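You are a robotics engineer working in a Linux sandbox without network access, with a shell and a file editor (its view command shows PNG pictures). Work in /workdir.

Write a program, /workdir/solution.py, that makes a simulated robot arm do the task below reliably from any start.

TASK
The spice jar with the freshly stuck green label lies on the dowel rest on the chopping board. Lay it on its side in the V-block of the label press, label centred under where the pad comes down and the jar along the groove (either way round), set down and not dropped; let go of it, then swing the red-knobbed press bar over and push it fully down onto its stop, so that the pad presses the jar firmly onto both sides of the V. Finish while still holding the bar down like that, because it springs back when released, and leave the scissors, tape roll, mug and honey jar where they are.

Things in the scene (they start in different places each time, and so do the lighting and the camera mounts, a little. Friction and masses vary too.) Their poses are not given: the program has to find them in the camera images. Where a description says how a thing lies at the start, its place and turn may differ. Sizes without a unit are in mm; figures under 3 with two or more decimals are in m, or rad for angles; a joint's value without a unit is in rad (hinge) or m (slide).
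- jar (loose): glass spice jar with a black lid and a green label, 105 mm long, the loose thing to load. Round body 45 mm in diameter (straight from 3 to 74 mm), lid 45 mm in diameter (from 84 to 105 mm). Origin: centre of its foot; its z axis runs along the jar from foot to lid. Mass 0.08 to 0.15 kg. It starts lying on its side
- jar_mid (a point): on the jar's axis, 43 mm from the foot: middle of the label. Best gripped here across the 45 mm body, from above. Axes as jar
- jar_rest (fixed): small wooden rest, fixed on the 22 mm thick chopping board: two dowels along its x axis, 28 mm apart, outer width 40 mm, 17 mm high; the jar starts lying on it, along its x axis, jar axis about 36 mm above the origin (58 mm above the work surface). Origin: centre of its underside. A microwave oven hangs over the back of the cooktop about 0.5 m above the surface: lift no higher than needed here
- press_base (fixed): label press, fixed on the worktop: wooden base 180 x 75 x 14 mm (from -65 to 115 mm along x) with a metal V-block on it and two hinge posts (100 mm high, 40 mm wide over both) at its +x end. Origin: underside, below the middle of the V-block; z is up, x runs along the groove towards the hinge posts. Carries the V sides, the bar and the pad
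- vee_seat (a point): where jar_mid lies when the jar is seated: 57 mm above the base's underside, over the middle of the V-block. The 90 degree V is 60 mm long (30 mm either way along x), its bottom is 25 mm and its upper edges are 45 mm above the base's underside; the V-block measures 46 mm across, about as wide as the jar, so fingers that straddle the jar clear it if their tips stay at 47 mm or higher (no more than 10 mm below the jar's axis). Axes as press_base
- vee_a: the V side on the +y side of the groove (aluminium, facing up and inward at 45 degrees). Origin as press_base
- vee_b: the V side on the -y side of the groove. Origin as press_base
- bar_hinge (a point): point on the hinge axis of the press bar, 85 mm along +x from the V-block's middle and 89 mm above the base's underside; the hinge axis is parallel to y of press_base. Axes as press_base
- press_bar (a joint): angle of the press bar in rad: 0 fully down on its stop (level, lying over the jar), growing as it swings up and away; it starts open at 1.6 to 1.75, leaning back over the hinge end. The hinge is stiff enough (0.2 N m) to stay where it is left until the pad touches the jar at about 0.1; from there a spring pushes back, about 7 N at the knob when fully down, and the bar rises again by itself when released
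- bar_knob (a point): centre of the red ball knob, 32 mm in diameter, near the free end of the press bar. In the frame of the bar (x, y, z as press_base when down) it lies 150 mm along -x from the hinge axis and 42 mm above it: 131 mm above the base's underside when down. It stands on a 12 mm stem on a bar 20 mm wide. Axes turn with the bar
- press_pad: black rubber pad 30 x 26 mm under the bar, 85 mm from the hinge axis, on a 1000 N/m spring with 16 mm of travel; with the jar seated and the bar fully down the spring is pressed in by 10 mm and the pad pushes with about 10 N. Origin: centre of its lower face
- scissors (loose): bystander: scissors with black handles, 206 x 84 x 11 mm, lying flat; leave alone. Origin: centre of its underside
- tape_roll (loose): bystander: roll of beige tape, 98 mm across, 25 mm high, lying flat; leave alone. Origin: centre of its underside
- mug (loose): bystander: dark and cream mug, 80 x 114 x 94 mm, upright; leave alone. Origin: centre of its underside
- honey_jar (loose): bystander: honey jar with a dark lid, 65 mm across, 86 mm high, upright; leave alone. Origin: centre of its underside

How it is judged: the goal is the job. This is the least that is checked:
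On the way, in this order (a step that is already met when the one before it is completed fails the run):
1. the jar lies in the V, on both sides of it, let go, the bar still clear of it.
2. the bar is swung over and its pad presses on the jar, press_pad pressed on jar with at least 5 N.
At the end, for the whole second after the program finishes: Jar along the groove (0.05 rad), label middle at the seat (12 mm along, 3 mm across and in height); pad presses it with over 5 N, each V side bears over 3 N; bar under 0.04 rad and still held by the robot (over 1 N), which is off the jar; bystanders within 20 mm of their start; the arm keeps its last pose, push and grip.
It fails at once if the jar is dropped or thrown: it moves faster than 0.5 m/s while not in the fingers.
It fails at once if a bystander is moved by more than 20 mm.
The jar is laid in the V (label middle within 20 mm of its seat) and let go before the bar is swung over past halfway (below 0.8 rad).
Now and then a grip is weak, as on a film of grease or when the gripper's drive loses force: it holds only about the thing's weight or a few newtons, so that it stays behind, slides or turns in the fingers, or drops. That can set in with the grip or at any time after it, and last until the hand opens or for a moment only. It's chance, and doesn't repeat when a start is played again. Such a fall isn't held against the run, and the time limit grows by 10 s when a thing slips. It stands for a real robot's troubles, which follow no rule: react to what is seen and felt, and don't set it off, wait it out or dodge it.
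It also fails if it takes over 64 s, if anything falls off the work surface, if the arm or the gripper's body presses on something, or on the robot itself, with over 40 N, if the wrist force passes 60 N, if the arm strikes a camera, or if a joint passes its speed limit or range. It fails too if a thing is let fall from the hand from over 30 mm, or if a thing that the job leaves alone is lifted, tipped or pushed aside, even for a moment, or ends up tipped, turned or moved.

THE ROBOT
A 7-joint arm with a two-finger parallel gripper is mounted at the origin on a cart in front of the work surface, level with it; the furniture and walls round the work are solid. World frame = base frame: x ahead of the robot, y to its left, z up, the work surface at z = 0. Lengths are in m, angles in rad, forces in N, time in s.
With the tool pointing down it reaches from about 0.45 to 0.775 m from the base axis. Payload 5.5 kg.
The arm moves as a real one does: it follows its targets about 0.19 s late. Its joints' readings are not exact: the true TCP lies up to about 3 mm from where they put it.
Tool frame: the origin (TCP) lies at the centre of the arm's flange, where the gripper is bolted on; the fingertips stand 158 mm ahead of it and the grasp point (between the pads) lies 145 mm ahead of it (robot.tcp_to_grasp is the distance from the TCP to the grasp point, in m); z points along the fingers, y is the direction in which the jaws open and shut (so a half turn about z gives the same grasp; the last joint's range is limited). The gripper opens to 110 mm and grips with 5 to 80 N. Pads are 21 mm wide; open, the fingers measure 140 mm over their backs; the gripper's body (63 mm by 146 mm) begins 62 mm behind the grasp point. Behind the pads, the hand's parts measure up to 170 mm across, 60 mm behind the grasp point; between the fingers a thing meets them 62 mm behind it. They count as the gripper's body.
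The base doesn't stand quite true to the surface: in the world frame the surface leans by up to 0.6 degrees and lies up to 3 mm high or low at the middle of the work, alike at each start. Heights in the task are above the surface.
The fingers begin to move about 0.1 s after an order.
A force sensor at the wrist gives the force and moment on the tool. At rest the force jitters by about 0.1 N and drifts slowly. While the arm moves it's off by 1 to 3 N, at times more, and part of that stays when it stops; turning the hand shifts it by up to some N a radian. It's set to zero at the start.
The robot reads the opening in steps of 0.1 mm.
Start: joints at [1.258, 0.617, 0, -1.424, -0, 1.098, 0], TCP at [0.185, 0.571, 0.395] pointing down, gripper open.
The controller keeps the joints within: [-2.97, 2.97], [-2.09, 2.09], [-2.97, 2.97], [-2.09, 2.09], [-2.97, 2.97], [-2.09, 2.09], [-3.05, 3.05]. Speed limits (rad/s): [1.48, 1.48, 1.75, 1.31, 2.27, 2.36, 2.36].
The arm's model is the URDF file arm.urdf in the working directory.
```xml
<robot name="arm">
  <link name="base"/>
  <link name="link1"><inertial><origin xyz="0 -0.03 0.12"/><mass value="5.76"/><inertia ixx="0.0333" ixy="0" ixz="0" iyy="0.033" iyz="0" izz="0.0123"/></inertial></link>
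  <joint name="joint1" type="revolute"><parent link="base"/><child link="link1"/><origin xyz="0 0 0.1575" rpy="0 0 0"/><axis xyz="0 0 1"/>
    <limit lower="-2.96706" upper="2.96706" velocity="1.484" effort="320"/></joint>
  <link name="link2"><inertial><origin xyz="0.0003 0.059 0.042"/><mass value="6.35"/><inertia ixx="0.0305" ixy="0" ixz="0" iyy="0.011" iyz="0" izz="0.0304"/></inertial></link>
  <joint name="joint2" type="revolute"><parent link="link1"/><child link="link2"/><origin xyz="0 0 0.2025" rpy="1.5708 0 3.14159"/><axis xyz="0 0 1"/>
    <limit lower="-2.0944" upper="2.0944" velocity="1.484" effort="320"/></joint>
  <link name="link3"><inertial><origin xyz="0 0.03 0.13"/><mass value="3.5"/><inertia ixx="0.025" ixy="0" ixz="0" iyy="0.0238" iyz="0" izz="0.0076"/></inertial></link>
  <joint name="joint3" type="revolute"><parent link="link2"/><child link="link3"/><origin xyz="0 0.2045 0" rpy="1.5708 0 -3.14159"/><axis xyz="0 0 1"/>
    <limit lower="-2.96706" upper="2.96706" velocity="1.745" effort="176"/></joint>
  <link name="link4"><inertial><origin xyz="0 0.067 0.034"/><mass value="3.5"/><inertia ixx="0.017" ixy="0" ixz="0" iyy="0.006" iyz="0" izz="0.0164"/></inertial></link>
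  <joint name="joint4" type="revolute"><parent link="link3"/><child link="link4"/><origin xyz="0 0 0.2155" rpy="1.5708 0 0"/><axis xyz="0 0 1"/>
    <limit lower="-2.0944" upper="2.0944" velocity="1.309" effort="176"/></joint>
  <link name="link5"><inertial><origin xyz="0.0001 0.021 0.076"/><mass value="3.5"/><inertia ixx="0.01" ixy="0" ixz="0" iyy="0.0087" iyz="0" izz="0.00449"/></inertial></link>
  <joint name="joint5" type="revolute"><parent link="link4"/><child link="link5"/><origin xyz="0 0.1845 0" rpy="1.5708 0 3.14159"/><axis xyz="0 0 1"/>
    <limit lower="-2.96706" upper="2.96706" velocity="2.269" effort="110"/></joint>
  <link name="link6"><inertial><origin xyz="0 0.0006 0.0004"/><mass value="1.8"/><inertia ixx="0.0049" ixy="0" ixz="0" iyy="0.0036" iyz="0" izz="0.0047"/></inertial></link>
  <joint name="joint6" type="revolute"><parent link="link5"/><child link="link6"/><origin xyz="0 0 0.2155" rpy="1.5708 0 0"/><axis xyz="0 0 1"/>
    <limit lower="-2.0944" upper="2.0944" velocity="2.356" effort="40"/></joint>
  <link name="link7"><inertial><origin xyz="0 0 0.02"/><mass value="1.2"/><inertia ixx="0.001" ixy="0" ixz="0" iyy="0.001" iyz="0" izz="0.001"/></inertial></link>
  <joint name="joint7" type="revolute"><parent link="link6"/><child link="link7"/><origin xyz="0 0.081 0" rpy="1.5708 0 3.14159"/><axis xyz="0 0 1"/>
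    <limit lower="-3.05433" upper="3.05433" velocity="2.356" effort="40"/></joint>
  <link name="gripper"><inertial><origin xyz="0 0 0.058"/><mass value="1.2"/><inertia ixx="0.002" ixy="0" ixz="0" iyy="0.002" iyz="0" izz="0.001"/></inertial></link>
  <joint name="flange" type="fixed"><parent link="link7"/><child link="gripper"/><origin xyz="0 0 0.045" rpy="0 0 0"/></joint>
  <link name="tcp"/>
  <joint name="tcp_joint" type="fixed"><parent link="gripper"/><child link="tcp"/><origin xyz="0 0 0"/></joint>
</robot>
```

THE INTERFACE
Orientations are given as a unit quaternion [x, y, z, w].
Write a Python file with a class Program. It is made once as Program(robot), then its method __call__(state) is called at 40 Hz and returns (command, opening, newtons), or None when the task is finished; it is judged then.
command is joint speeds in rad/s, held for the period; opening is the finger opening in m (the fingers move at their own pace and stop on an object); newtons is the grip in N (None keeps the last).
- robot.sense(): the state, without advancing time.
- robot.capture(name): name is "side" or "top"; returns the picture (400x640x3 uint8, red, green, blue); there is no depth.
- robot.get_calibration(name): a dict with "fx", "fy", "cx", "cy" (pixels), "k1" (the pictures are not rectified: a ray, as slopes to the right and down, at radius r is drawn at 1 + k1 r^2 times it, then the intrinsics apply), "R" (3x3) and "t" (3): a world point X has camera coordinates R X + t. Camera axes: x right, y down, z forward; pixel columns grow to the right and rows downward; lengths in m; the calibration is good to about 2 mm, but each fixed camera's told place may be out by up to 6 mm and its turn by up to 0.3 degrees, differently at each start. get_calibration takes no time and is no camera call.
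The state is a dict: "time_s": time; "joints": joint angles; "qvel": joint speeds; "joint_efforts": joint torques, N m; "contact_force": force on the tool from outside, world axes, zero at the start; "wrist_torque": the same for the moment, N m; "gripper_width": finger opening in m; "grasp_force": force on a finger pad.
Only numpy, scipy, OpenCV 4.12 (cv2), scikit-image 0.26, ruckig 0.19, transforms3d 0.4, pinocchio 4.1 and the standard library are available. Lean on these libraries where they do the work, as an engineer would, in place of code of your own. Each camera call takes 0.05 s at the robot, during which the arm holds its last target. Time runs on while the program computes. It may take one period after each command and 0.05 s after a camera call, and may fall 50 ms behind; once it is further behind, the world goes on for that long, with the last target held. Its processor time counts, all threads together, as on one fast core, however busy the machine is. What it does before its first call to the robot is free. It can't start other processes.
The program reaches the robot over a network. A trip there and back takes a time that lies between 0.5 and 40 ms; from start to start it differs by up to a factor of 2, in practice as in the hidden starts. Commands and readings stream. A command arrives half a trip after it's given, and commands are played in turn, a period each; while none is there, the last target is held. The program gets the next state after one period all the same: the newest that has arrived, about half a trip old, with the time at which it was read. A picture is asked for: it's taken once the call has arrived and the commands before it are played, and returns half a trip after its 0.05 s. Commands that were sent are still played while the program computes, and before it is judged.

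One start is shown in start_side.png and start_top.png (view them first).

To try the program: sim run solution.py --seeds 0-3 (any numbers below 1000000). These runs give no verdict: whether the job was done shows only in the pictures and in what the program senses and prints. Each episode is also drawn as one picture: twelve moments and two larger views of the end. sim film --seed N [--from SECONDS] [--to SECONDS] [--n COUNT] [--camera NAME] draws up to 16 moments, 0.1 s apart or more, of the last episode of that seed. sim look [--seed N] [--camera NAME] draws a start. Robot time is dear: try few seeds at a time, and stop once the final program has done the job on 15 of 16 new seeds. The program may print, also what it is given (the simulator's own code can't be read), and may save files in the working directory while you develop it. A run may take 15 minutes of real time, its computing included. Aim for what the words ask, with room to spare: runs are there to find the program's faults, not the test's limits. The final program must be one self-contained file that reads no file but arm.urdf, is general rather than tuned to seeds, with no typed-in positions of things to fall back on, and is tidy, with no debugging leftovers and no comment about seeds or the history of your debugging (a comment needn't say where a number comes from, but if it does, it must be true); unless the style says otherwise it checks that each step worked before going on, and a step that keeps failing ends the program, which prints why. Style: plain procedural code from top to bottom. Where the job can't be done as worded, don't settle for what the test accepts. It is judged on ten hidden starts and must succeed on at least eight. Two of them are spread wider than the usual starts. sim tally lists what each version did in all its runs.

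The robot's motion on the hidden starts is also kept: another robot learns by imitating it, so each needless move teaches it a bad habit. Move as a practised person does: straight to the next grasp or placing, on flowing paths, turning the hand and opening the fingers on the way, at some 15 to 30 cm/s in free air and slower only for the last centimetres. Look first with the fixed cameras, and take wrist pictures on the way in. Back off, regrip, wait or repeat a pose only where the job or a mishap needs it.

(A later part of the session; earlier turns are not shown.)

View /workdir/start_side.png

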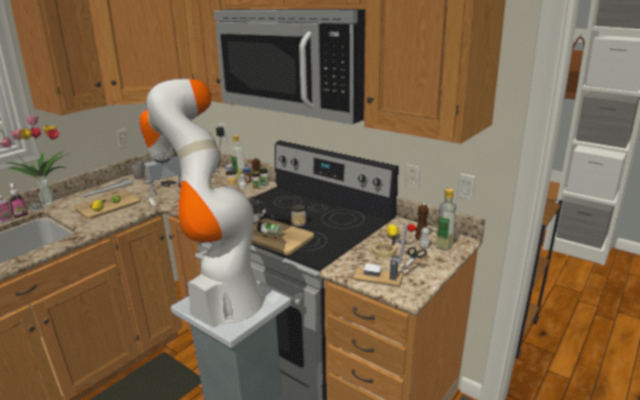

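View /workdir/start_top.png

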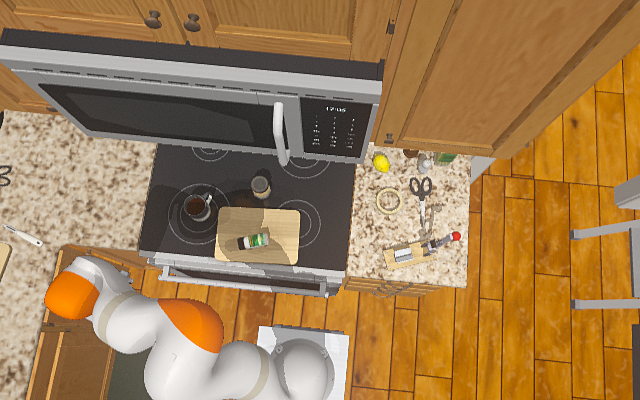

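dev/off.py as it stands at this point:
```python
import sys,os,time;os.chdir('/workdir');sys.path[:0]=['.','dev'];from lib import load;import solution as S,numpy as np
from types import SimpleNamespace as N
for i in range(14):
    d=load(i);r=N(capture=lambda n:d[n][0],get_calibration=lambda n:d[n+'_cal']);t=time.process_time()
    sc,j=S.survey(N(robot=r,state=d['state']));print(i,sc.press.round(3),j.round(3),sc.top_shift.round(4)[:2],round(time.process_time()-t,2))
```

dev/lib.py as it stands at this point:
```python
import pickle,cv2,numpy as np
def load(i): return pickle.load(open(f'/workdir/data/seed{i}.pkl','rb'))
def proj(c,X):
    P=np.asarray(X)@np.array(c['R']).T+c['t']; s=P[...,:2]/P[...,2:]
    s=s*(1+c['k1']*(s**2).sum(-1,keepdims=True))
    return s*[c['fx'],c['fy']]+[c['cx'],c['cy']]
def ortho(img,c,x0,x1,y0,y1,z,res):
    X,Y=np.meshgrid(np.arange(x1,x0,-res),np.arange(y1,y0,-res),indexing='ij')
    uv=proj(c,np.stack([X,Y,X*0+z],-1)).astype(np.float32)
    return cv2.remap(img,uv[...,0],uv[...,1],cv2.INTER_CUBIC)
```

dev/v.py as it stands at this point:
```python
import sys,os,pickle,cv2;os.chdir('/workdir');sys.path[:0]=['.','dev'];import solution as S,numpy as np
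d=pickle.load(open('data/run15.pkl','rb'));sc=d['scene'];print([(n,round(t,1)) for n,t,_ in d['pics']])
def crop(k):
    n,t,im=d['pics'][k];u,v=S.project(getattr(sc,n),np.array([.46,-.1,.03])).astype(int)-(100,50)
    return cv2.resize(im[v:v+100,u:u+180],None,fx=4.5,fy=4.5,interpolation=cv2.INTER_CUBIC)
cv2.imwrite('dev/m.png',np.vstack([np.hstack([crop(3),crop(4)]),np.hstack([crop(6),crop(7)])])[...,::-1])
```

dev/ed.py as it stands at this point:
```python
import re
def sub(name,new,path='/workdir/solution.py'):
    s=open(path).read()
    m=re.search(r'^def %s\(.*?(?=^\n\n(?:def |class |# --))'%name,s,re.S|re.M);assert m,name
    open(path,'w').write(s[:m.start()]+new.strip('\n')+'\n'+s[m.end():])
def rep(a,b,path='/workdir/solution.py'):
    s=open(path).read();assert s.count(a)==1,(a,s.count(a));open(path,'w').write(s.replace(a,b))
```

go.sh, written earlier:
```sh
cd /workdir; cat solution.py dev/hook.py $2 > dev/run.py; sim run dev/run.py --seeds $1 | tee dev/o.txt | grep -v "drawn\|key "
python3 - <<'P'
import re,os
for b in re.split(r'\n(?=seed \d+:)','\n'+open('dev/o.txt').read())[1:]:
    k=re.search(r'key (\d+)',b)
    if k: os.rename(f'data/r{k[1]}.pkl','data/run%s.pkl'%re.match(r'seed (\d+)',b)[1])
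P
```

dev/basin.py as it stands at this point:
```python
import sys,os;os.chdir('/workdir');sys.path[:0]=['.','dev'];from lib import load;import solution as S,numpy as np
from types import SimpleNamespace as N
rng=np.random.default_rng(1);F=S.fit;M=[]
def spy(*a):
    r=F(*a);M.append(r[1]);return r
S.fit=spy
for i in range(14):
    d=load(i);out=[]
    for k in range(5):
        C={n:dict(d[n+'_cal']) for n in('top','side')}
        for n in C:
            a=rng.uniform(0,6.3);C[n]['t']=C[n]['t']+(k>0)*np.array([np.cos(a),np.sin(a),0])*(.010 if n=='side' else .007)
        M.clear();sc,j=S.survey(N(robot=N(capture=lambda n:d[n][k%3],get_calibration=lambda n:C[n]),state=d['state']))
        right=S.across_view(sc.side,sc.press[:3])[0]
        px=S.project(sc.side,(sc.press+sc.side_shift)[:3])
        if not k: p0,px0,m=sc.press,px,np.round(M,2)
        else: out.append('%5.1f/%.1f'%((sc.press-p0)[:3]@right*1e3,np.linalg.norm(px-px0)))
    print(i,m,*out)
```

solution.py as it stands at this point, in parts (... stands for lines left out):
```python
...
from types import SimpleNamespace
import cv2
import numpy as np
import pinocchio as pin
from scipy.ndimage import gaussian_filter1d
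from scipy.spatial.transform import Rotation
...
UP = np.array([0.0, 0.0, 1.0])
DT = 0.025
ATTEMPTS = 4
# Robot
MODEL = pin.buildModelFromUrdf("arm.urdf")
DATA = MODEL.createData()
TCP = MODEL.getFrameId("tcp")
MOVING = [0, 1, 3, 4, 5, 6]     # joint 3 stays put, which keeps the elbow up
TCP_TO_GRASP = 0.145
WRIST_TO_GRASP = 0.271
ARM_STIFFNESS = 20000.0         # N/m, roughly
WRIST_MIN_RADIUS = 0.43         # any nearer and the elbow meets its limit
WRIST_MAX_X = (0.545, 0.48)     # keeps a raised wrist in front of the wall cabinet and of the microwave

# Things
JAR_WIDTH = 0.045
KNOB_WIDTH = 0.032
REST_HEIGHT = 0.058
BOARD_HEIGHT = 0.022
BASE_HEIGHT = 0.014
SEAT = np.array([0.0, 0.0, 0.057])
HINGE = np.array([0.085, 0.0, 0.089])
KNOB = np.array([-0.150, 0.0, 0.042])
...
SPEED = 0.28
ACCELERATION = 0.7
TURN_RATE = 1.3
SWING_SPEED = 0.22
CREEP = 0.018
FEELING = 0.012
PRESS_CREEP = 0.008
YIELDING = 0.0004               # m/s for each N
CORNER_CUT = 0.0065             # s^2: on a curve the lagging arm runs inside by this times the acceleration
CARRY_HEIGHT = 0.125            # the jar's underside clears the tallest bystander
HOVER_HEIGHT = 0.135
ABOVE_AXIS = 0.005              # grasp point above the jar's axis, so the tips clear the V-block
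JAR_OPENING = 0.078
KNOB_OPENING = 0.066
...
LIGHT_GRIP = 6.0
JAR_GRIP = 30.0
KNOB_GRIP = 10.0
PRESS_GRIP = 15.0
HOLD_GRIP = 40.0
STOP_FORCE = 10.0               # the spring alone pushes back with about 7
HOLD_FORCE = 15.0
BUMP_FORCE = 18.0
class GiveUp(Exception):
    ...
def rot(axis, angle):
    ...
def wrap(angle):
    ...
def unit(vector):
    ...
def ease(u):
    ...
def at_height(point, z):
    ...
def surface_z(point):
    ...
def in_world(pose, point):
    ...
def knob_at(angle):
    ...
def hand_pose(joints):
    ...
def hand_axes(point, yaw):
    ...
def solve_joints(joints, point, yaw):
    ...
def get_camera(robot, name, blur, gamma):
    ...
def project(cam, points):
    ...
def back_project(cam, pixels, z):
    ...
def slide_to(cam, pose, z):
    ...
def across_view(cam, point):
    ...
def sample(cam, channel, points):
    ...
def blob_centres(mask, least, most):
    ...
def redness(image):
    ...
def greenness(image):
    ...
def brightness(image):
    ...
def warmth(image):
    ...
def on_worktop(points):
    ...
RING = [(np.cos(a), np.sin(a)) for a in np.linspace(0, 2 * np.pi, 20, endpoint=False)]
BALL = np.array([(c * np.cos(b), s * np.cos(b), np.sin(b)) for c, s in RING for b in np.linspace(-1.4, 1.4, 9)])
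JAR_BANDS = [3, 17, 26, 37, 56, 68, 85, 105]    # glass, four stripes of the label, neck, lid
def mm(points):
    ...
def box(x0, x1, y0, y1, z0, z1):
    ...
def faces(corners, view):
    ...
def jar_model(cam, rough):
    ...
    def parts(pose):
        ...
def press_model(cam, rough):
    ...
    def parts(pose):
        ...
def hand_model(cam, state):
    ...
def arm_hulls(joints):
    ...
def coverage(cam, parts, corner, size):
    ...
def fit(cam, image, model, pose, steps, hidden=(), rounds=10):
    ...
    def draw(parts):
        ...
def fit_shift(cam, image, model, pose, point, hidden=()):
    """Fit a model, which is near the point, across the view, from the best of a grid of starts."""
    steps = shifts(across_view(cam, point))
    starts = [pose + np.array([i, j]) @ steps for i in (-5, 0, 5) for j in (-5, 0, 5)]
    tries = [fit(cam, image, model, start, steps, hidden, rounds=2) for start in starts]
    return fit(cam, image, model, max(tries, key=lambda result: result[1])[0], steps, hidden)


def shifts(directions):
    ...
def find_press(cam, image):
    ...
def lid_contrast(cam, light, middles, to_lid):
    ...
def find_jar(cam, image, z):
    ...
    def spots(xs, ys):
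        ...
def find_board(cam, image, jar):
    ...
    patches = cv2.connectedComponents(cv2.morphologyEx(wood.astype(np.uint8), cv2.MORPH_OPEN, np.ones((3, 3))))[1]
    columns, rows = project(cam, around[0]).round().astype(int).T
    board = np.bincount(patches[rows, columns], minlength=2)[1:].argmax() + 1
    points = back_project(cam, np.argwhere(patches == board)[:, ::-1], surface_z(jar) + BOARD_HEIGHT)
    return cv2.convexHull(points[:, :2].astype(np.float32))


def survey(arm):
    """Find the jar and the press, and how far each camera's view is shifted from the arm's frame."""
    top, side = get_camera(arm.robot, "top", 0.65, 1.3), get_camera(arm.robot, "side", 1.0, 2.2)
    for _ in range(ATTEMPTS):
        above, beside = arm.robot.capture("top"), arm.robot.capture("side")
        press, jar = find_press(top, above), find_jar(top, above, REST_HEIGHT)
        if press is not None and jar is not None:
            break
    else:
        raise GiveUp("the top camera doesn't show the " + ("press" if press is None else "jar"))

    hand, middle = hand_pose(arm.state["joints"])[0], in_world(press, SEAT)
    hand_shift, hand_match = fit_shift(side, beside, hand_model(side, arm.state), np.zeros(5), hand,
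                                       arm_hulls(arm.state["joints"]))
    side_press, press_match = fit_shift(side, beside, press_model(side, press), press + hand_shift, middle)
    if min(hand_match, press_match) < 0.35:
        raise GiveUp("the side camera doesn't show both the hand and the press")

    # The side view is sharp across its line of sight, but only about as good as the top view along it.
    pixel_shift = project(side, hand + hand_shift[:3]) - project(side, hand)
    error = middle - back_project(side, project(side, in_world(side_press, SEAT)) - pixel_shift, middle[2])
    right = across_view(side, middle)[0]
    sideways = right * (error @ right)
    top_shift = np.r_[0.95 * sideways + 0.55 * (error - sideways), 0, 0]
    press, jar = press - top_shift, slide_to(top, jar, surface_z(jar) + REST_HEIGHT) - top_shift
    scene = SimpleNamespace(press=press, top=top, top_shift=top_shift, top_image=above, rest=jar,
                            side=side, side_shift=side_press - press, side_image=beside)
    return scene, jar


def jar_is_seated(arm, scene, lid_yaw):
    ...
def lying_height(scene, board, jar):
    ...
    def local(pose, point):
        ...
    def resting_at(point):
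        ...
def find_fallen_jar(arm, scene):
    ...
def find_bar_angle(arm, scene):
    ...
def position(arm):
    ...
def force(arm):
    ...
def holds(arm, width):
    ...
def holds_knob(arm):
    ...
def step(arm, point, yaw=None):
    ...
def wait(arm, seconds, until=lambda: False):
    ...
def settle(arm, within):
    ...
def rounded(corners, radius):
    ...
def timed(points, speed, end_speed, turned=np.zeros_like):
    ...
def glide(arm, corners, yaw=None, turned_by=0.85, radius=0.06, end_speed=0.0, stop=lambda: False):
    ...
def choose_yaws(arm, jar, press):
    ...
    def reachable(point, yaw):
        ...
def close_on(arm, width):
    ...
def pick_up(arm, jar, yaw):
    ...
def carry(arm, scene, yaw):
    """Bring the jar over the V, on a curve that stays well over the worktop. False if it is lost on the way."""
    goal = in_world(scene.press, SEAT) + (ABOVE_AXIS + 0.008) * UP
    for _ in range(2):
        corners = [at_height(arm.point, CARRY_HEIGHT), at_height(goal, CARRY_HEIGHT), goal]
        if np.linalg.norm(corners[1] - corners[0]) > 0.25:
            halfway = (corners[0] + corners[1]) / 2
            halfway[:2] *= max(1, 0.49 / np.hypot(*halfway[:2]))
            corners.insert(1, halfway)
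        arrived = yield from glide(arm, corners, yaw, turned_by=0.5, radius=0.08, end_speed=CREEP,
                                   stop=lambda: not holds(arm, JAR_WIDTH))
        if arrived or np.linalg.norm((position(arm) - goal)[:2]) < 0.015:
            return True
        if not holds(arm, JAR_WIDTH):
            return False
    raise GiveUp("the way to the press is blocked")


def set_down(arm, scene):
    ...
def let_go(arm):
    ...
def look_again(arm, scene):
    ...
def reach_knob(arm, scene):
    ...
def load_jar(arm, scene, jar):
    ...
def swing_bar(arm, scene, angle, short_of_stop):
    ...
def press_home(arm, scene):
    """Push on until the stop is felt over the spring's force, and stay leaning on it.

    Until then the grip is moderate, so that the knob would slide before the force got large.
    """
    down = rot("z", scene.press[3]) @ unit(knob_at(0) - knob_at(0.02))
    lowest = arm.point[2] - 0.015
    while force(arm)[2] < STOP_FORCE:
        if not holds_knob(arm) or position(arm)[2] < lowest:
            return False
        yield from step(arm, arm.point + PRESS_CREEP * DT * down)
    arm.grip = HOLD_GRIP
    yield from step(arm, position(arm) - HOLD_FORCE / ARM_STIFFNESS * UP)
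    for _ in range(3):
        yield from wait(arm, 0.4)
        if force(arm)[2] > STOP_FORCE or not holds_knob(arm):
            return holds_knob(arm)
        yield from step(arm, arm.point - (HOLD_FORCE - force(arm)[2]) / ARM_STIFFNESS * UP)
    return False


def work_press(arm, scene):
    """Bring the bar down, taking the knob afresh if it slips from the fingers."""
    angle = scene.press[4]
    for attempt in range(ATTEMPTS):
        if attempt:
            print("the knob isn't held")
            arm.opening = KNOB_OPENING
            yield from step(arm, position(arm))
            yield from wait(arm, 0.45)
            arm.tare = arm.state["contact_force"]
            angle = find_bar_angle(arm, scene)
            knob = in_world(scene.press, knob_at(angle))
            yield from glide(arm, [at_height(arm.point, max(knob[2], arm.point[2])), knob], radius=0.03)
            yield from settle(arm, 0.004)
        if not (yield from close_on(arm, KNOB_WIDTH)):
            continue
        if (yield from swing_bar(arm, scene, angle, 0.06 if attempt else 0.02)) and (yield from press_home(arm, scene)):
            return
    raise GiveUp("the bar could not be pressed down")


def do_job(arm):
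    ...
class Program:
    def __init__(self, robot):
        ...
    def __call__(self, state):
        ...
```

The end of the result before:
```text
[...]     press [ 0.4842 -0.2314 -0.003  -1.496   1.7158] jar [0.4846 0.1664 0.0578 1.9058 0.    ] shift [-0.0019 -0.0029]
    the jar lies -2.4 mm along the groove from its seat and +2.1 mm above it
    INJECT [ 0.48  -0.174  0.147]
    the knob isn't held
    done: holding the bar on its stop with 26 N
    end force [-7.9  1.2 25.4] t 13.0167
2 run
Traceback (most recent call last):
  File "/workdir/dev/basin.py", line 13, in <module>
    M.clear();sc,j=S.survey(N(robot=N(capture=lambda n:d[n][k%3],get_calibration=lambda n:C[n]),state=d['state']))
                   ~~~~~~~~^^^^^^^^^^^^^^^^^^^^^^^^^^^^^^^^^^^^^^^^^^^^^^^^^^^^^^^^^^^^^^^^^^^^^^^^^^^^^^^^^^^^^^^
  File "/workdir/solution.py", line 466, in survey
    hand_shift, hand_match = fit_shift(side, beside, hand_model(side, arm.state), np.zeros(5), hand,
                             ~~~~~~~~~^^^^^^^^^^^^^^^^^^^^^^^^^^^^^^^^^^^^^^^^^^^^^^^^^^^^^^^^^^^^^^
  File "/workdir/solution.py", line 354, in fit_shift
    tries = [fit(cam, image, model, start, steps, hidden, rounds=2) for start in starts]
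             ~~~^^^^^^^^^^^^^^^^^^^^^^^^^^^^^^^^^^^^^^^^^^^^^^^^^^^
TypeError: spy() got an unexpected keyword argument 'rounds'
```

```bash
cd /workdir; sed -i 's/def spy(\*a):/def spy(*a,**k):/; s/r=F(\*a);M/r=F(*a,**k);M/' dev/basin.py; sed -i 's/hidden, rounds=2)/hidden, rounds=1)/' solution.py; OMP_NUM_THREADS=1 python3 dev/basin.py | tr -d '\n' | sed 's/[0-9]* \[[^]]*\]/\n/g'; echo; OMP_NUM_THREADS=1 python3 dev/off.py | tail -3
sed -i 's/k=int(abs.*/k=0/; s/s.t0+.35/s.t0+.12/' dev/knob.py; bash dev/go.sh 12,17 dev/knob.py; sed -i 's/frac=\[.*/frac=[.3,.9,1.15][int(abs(_REC["jar"][0])*1e5)%3]/' dev/drop.py; bash dev/go.sh 18-21 dev/drop.py
```

```text

  -1.0/6.9   1.7/0.0   0.9/0.0  -1.2/0.
   0.8/0.1   1.4/0.1   0.5/0.0  -0.0/0.
  -0.9/0.1   0.1/0.0   0.0/0.0  -0.8/0.
   0.3/0.1  -1.3/0.1   1.1/0.1  -1.2/0.
   0.1/0.0   0.7/0.0  -0.3/0.0  -0.8/0.
  -0.2/0.0  -1.0/0.0  -0.9/0.0   1.1/0.
   0.3/0.1  -0.4/0.0   1.0/0.1  -1.2/0.
   0.7/0.0 -14.4/0.1 -14.5/0.1 -14.3/0.
  -0.6/0.0  -1.2/0.0  -1.0/0.0   1.3/0.
  18.3/9.8   1.8/0.1   1.2/0.1   1.1/0.
   1.3/0.0   0.7/0.0  -0.5/0.0   0.1/0.
   0.2/0.1  -1.1/0.1   0.9/0.1   0.5/0.
   0.6/0.0   1.1/0.1 -12.8/0.1   0.9/0.
  -0.6/0.0  -0.5/0.1  -6.9/0.1   1.9/0.1
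11 [ 0.551 -0.238 -0.003 -1.649  1.616] [0.465 0.229 0.058 1.25  0.   ] [-0.0058  0.0026] 0.53
12 [ 0.539 -0.238 -0.003 -1.588  1.742] [0.481 0.205 0.058 1.277 0.   ] [-0.0024  0.0031] 0.52
13 [ 0.429 -0.31  -0.004 -1.546  1.732] [0.473 0.276 0.059 1.657 0.   ] [0.0063 0.0022] 0.55
seed 12: ran (16.01 s, 0.28 s of it while the program computed)
  peaks (forces smoothed over 0.04 s; joint_speed as a share of its limit): {'wrist_N': 29.35, 'joint_speed': 0.58}
  printed:
    press [ 0.5395 -0.2384 -0.0029 -1.5882  1.7419] jar [0.4807 0.2055 0.0582 1.2773 0.    ] shift [-0.0025  0.0031]
    the jar lies +1.9 mm along the groove from its seat and -0.1 mm above it
    INJECT [ 0.536 -0.242  0.218]
    the knob isn't held
    done: holding the bar on its stop with 21 N
    end force [-6.8  0.9 20.9] t 13.6
seed 17: ran (15.05 s, 0.16 s of it while the program computed)
  peaks (forces smoothed over 0.04 s; joint_speed as a share of its limit): {'wrist_N': 50.63, 'joint_speed': 0.41}
  printed:
    press [ 0.4191 -0.2142 -0.0028 -1.4888  1.6975] jar [0.4615 0.1019 0.0575 1.523  0.    ] shift [-0.0073  0.0071]
    the jar lies +0.9 mm along the groove from its seat and +0.9 mm above it
    INJECT [ 0.418 -0.219  0.219]
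    the knob isn't held
    done: holding the bar on its stop with 34 N
    end force [-7.   0.2 32.6] t 12.675
2 run
seed 18: ran (14.31 s, 0.33 s of it while the program computed)
  peaks (forces smoothed over 0.04 s; joint_speed as a share of its limit): {'wrist_N': 34.16, 'joint_speed': 0.45}
  printed:
    press [ 0.4201 -0.3232 -0.0035 -1.6262  1.6808] jar [0.5571 0.0476 0.0571 1.6737 0.    ] shift [0.0002 0.0092]
    the jar lies -1.7 mm along the groove from its seat and +2.4 mm above it
    done: holding the bar on its stop with 30 N
    end force [-7.6  3.1 29.5] t 11.925
seed 19: ran (13.0 s, 0.31 s of it while the program computed)
  peaks (forces smoothed over 0.04 s; joint_speed as a share of its limit): {'wrist_N': 31.21, 'joint_speed': 0.4}
  printed:
    press [ 0.5222 -0.2882 -0.0033 -1.6365  1.6501] jar [0.4441 0.2532 0.0585 1.259  0.    ] shift [-0.0009  0.0077]
    INJECT 1.15 [ 0.518 -0.249  0.12 ]
    the jar lies -2.8 mm along the groove from its seat and +0.0 mm above it
    done: holding the bar on its stop with 24 N
    end force [-7.3  2.1 23.7] t 10.6083
seed 20: ran (13.18 s, 0.33 s of it while the program computed)
  peaks (forces smoothed over 0.04 s; joint_speed as a share of its limit): {'wrist_N': 8.96, 'joint_speed': 0.65}
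  printed:
    press [ 0.4566 -0.2984 -0.0034 -1.403   1.6616] jar [0.4673 0.1346 0.0576 1.1632 0.    ] shift [-0.0064 -0.0037]
    INJECT 0.9 [ 0.466 -0.232  0.124]
    the jar slipped from the fingers
    giving up: the jar isn't to be seen lying still within reach
    end force [-0.  -0.9  1.7] t 10.8
seed 21: ran (20.53 s, 0.42 s of it while the program computed)
  peaks (forces smoothed over 0.04 s; joint_speed as a share of its limit): {'wrist_N': 45.29, 'joint_speed': 0.43}
  printed:
    press [ 0.4171 -0.2831 -0.0032 -1.6313  1.7395] jar [0.4916 0.2485 0.0585 1.4832 0.    ] shift [0.0054 0.0068]
    INJECT 0.3 [0.492 0.213 0.118]
    the jar slipped from the fingers
    the jar lies +1.6 mm along the groove from its seat and +0.3 mm above it
    done: holding the bar on its stop with 33 N
    end force [-7.7  2.7 32.2] t 18.1583
4 run
```

```bash
cd /workdir; cp data/run20.pkl data/run9320.pkl; cat > dev/v.py <<'E'
import sys,os,pickle,cv2;os.chdir('/workdir');sys.path[:0]=['.','dev'];import solution as S,numpy as np
from lib import load
from types import SimpleNamespace as N
d=pickle.load(open('data/run20.pkl','rb'));sc=d['scene'];print([(n,round(t,1)) for n,t,_ in d['pics']])
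def crop(k):
    n,t,im=d['pics'][k];u,v=S.project(getattr(sc,n),np.array([.46,-.25,.03])).astype(int)-(100,60)
    return cv2.resize(im[v:v+120,u:u+180],None,fx=4.5,fy=4.5,interpolation=cv2.INTER_CUBIC)
cv2.imwrite('dev/m.png',np.hstack([crop(2),crop(-1)])[...,::-1])
for i in (7,12,13,2):
    d=load(i);r=N(get_calibration=lambda n:d[n+'_cal']);c=S.get_camera(r,'side',1.,2.2);st=d['state'];h=S.hand_pose(st['joints'])[0];steps=S.shifts(S.across_view(c,h));o=set()
    for a in (-8,-4,0,4,8):
      for b in (-8,-4,0,4,8):
        p,m=S.fit(c,d['side'][1],S.hand_model(c,st),np.array([a,b])@steps,steps,S.arm_hulls(st['joints']));o.add((round(float(m),2),*map(int,(steps@p/.002*1e3/2).round()*2)))
    print(i,sorted(o)[::-1][:7])
E
python3 dev/v.py
```

View /workdir/dev/m.png

```text
[('top', 0), ('side', 0), ('top', 8.7), ('top', 10.7), ('side', 11.8)]
7 [(0.88, -8, 0), (0.87, -8, 0), (0.78, 8, 2), (0.77, 8, 2), (0.77, 6, 0), (0.75, 6, 0), (0.74, -2, -2)]
12 [(0.88, -12, -2), (0.87, -12, -2), (0.83, -10, -2), (0.74, 4, 0), (0.73, 4, 0), (0.72, 2, 0), (0.7, 2, 0)]
13 [(0.86, -2, -2), (0.85, -2, -2), (0.84, -2, -2), (0.83, 0, -2), (0.81, 0, -2), (0.79, 0, -2)]
2 [(0.82, -6, 10), (0.81, -6, 10), (0.69, 2, -30), (0.69, -16, -28), (0.68, 2, -28), (0.65, 2, -26), (0.6, 12, 10)]
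```

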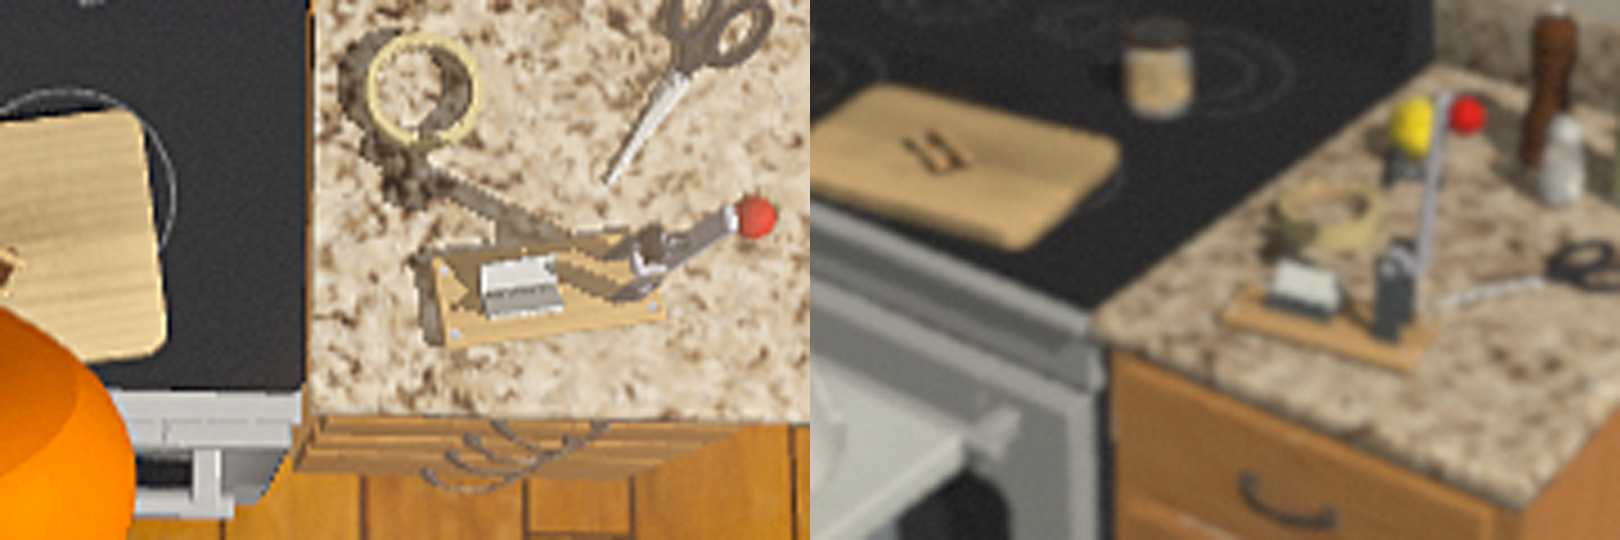

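```bash
cd /workdir; cat > dev/e10.py <<'E'
from ed import *
sub('fit_shift','#X');rep('#X\n\n\n','')
rep('''def survey(''','''def find_hand(cam, image, state):
    """From the side: how far from where the joints put it the hand appears, as a pose."""
    model, hulls = hand_model(cam, state), arm_hulls(state["joints"])
    steps = shifts(across_view(cam, hand_pose(state["joints"])[0]))
    tries = [fit(cam, image, model, np.array([i, j]) @ steps, steps, hulls, rounds=3)
             for i in (-8, -4, 0, 4, 8) for j in (-3, 3)]
    pose, match = fit(cam, image, model, max(tries, key=lambda result: result[1])[0], steps, hulls)
    return pose if match > 0.35 else None


def find_press_again(cam, image, press):
    """From the side: where the press that was found from above appears, starting from its knob."""
    knob = in_world(press, knob_at(press[4]))
    misses = [pixel - project(cam, knob) for pixel in blob_centres(redness(image), 6, 150)]
    miss = min((m for m in misses if np.linalg.norm(m) < 12), key=np.linalg.norm, default=np.zeros(2))
    steps = shifts(across_view(cam, in_world(press, SEAT)))
    pixels_per_step = project(cam, knob + steps[:, :3]) - project(cam, knob)
    rough = press + np.linalg.solve(pixels_per_step.T, miss) @ steps
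    pose, match = fit(cam, image, press_model(cam, press), rough, steps)
    return pose if match > 0.35 else None


def survey(''')
s=open('/workdir/solution.py').read();a=s.index("    hand, middle = hand_pose");b=s.index('        raise GiveUp("the side camera doesn\'t show both')
rep(s[a:b],'''    hand_shift, side_press = find_hand(side, beside, arm.state), find_press_again(side, beside, press)
    if hand_shift is None or side_press is None:
''')
rep("    pixel_shift = project","    hand, middle = hand_pose(arm.state[\"joints\"])[0], in_world(press, SEAT)\n    pixel_shift = project")
s=open('/workdir/solution.py').read();a=s.index("    arm.grip = HOLD_GRIP");b=s.index("\n\ndef work_press")
rep(s[a:b],'''    yield from step(arm, position(arm) - HOLD_FORCE / ARM_STIFFNESS * UP)
    yield from wait(arm, 0.1)
    arm.grip = HOLD_GRIP
    for _ in range(4):
        yield from wait(arm, 0.3)
        if force(arm)[2] > STOP_FORCE or not holds_knob(arm):
            return holds_knob(arm)
        yield from step(arm, arm.point - (HOLD_FORCE - force(arm)[2]) / ARM_STIFFNESS * UP)
    return False
''')
rep("ARM_STIFFNESS = 20000.0 ","ARM_STIFFNESS = 32000.0 ")
rep("at_height(goal, CARRY_HEIGHT), goal]","goal + 0.045 * UP, goal]")
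E
cd dev; python3 e10.py; cd ..; OMP_NUM_THREADS=1 python3 dev/basin.py | tr -d '\n' | sed 's/[0-9]* \[[^]]*\]/\n/g'; echo; OMP_NUM_THREADS=1 python3 dev/off.py | tail -3;  bash dev/go.sh 17,21,22,23
```

```text

  -1.1/0.0   1.7/0.0   1.0/0.0  -1.0/0.
   0.4/0.0   1.1/0.0   0.5/0.0  -0.0/0.
  -0.8/0.0   0.0/0.0   0.1/0.0  -0.8/0.
   0.2/0.1  -1.3/0.1   0.9/0.0  -1.0/0.
   0.2/0.0   0.6/0.0  -0.4/0.0  -0.8/0.
  -0.2/0.0  -0.8/0.0  -0.6/0.0   1.0/0.
   0.2/0.1  -0.3/0.0   0.9/0.0  -1.1/0.
   0.7/0.0  -1.0/0.1  -1.1/0.1  -0.9/0.
  -0.6/0.0  -1.2/0.0  -1.0/0.0   1.2/0.
  -0.4/0.0   1.6/0.1   0.9/0.1   1.1/0.
   1.1/0.0   0.7/0.0  -0.5/0.0   0.1/0.
   0.4/0.1  -0.8/0.1   0.9/0.0   0.5/0.
   0.3/0.1   0.9/0.0   0.1/0.1   0.8/0.
  -0.8/0.0  -0.7/0.0  -1.1/0.0   1.7/0.0
11 [ 0.552 -0.238 -0.003 -1.649  1.616] [0.466 0.229 0.058 1.25  0.   ] [-0.0063  0.0023] 0.6
12 [ 0.539 -0.239 -0.003 -1.588  1.742] [0.481 0.205 0.058 1.277 0.   ] [-0.0023  0.0033] 0.61
13 [ 0.429 -0.31  -0.004 -1.546  1.732] [0.473 0.276 0.059 1.657 0.   ] [0.006  0.0022] 0.64
seed 17: ran (13.47 s, 0.2 s of it while the program computed)
  peaks (forces smoothed over 0.04 s; joint_speed as a share of its limit): {'wrist_N': 27.68, 'joint_speed': 0.41}
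  printed:
    press [ 0.4192 -0.2141 -0.0028 -1.4888  1.6975] jar [0.4616 0.102  0.0575 1.523  0.    ] shift [-0.0074  0.007 ]
    the jar lies +0.9 mm along the groove from its seat and +0.4 mm above it
    done: holding the bar on its stop with 20 N
    end force [-4.2  0.5 19.2] t 11.1
seed 21: ran (19.75 s, 0.58 s of it while the program computed)
  peaks (forces smoothed over 0.04 s; joint_speed as a share of its limit): {'wrist_N': 29.71, 'joint_speed': 0.42}
  printed:
    press [ 0.4172 -0.2829 -0.0032 -1.6313  1.7395] jar [0.4917 0.2487 0.0585 1.4832 0.    ] shift [0.0053 0.0066]
    the jar slipped from the fingers
    the jar lies +2.4 mm along the groove from its seat and -0.0 mm above it
    done: holding the bar on its stop with 13 N
    end force [-2.1  0.8 11.7] t 17.375
seed 22: ran (14.05 s, 0.34 s of it while the program computed)
  peaks (forces smoothed over 0.04 s; joint_speed as a share of its limit): {'wrist_N': 28.19, 'joint_speed': 0.75}
  printed:
    press [ 0.4702 -0.2208 -0.0029 -1.3516  1.6368] jar [0.4319 0.2208 0.0583 0.7958 0.    ] shift [0.0021 0.0011]
    the jar lies -0.7 mm along the groove from its seat and +0.3 mm above it
    done: holding the bar on its stop with 17 N
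    end force [-3.7 -0.4 15.8] t 11.65
seed 23: ran (14.16 s, 0.33 s of it while the program computed)
  peaks (forces smoothed over 0.04 s; joint_speed as a share of its limit): {'wrist_N': 24.18, 'joint_speed': 0.57}
  printed:
    press [ 0.4247 -0.3069 -0.0035 -1.6217  1.7081] jar [0.4954 0.1676 0.0579 1.0114 0.    ] shift [ 0.0022 -0.0003]
    the jar lies -0.7 mm along the groove from its seat and +0.5 mm above it
    done: holding the bar on its stop with 17 N
    end force [-3.5  1.7 16.4] t 11.775
4 run
```

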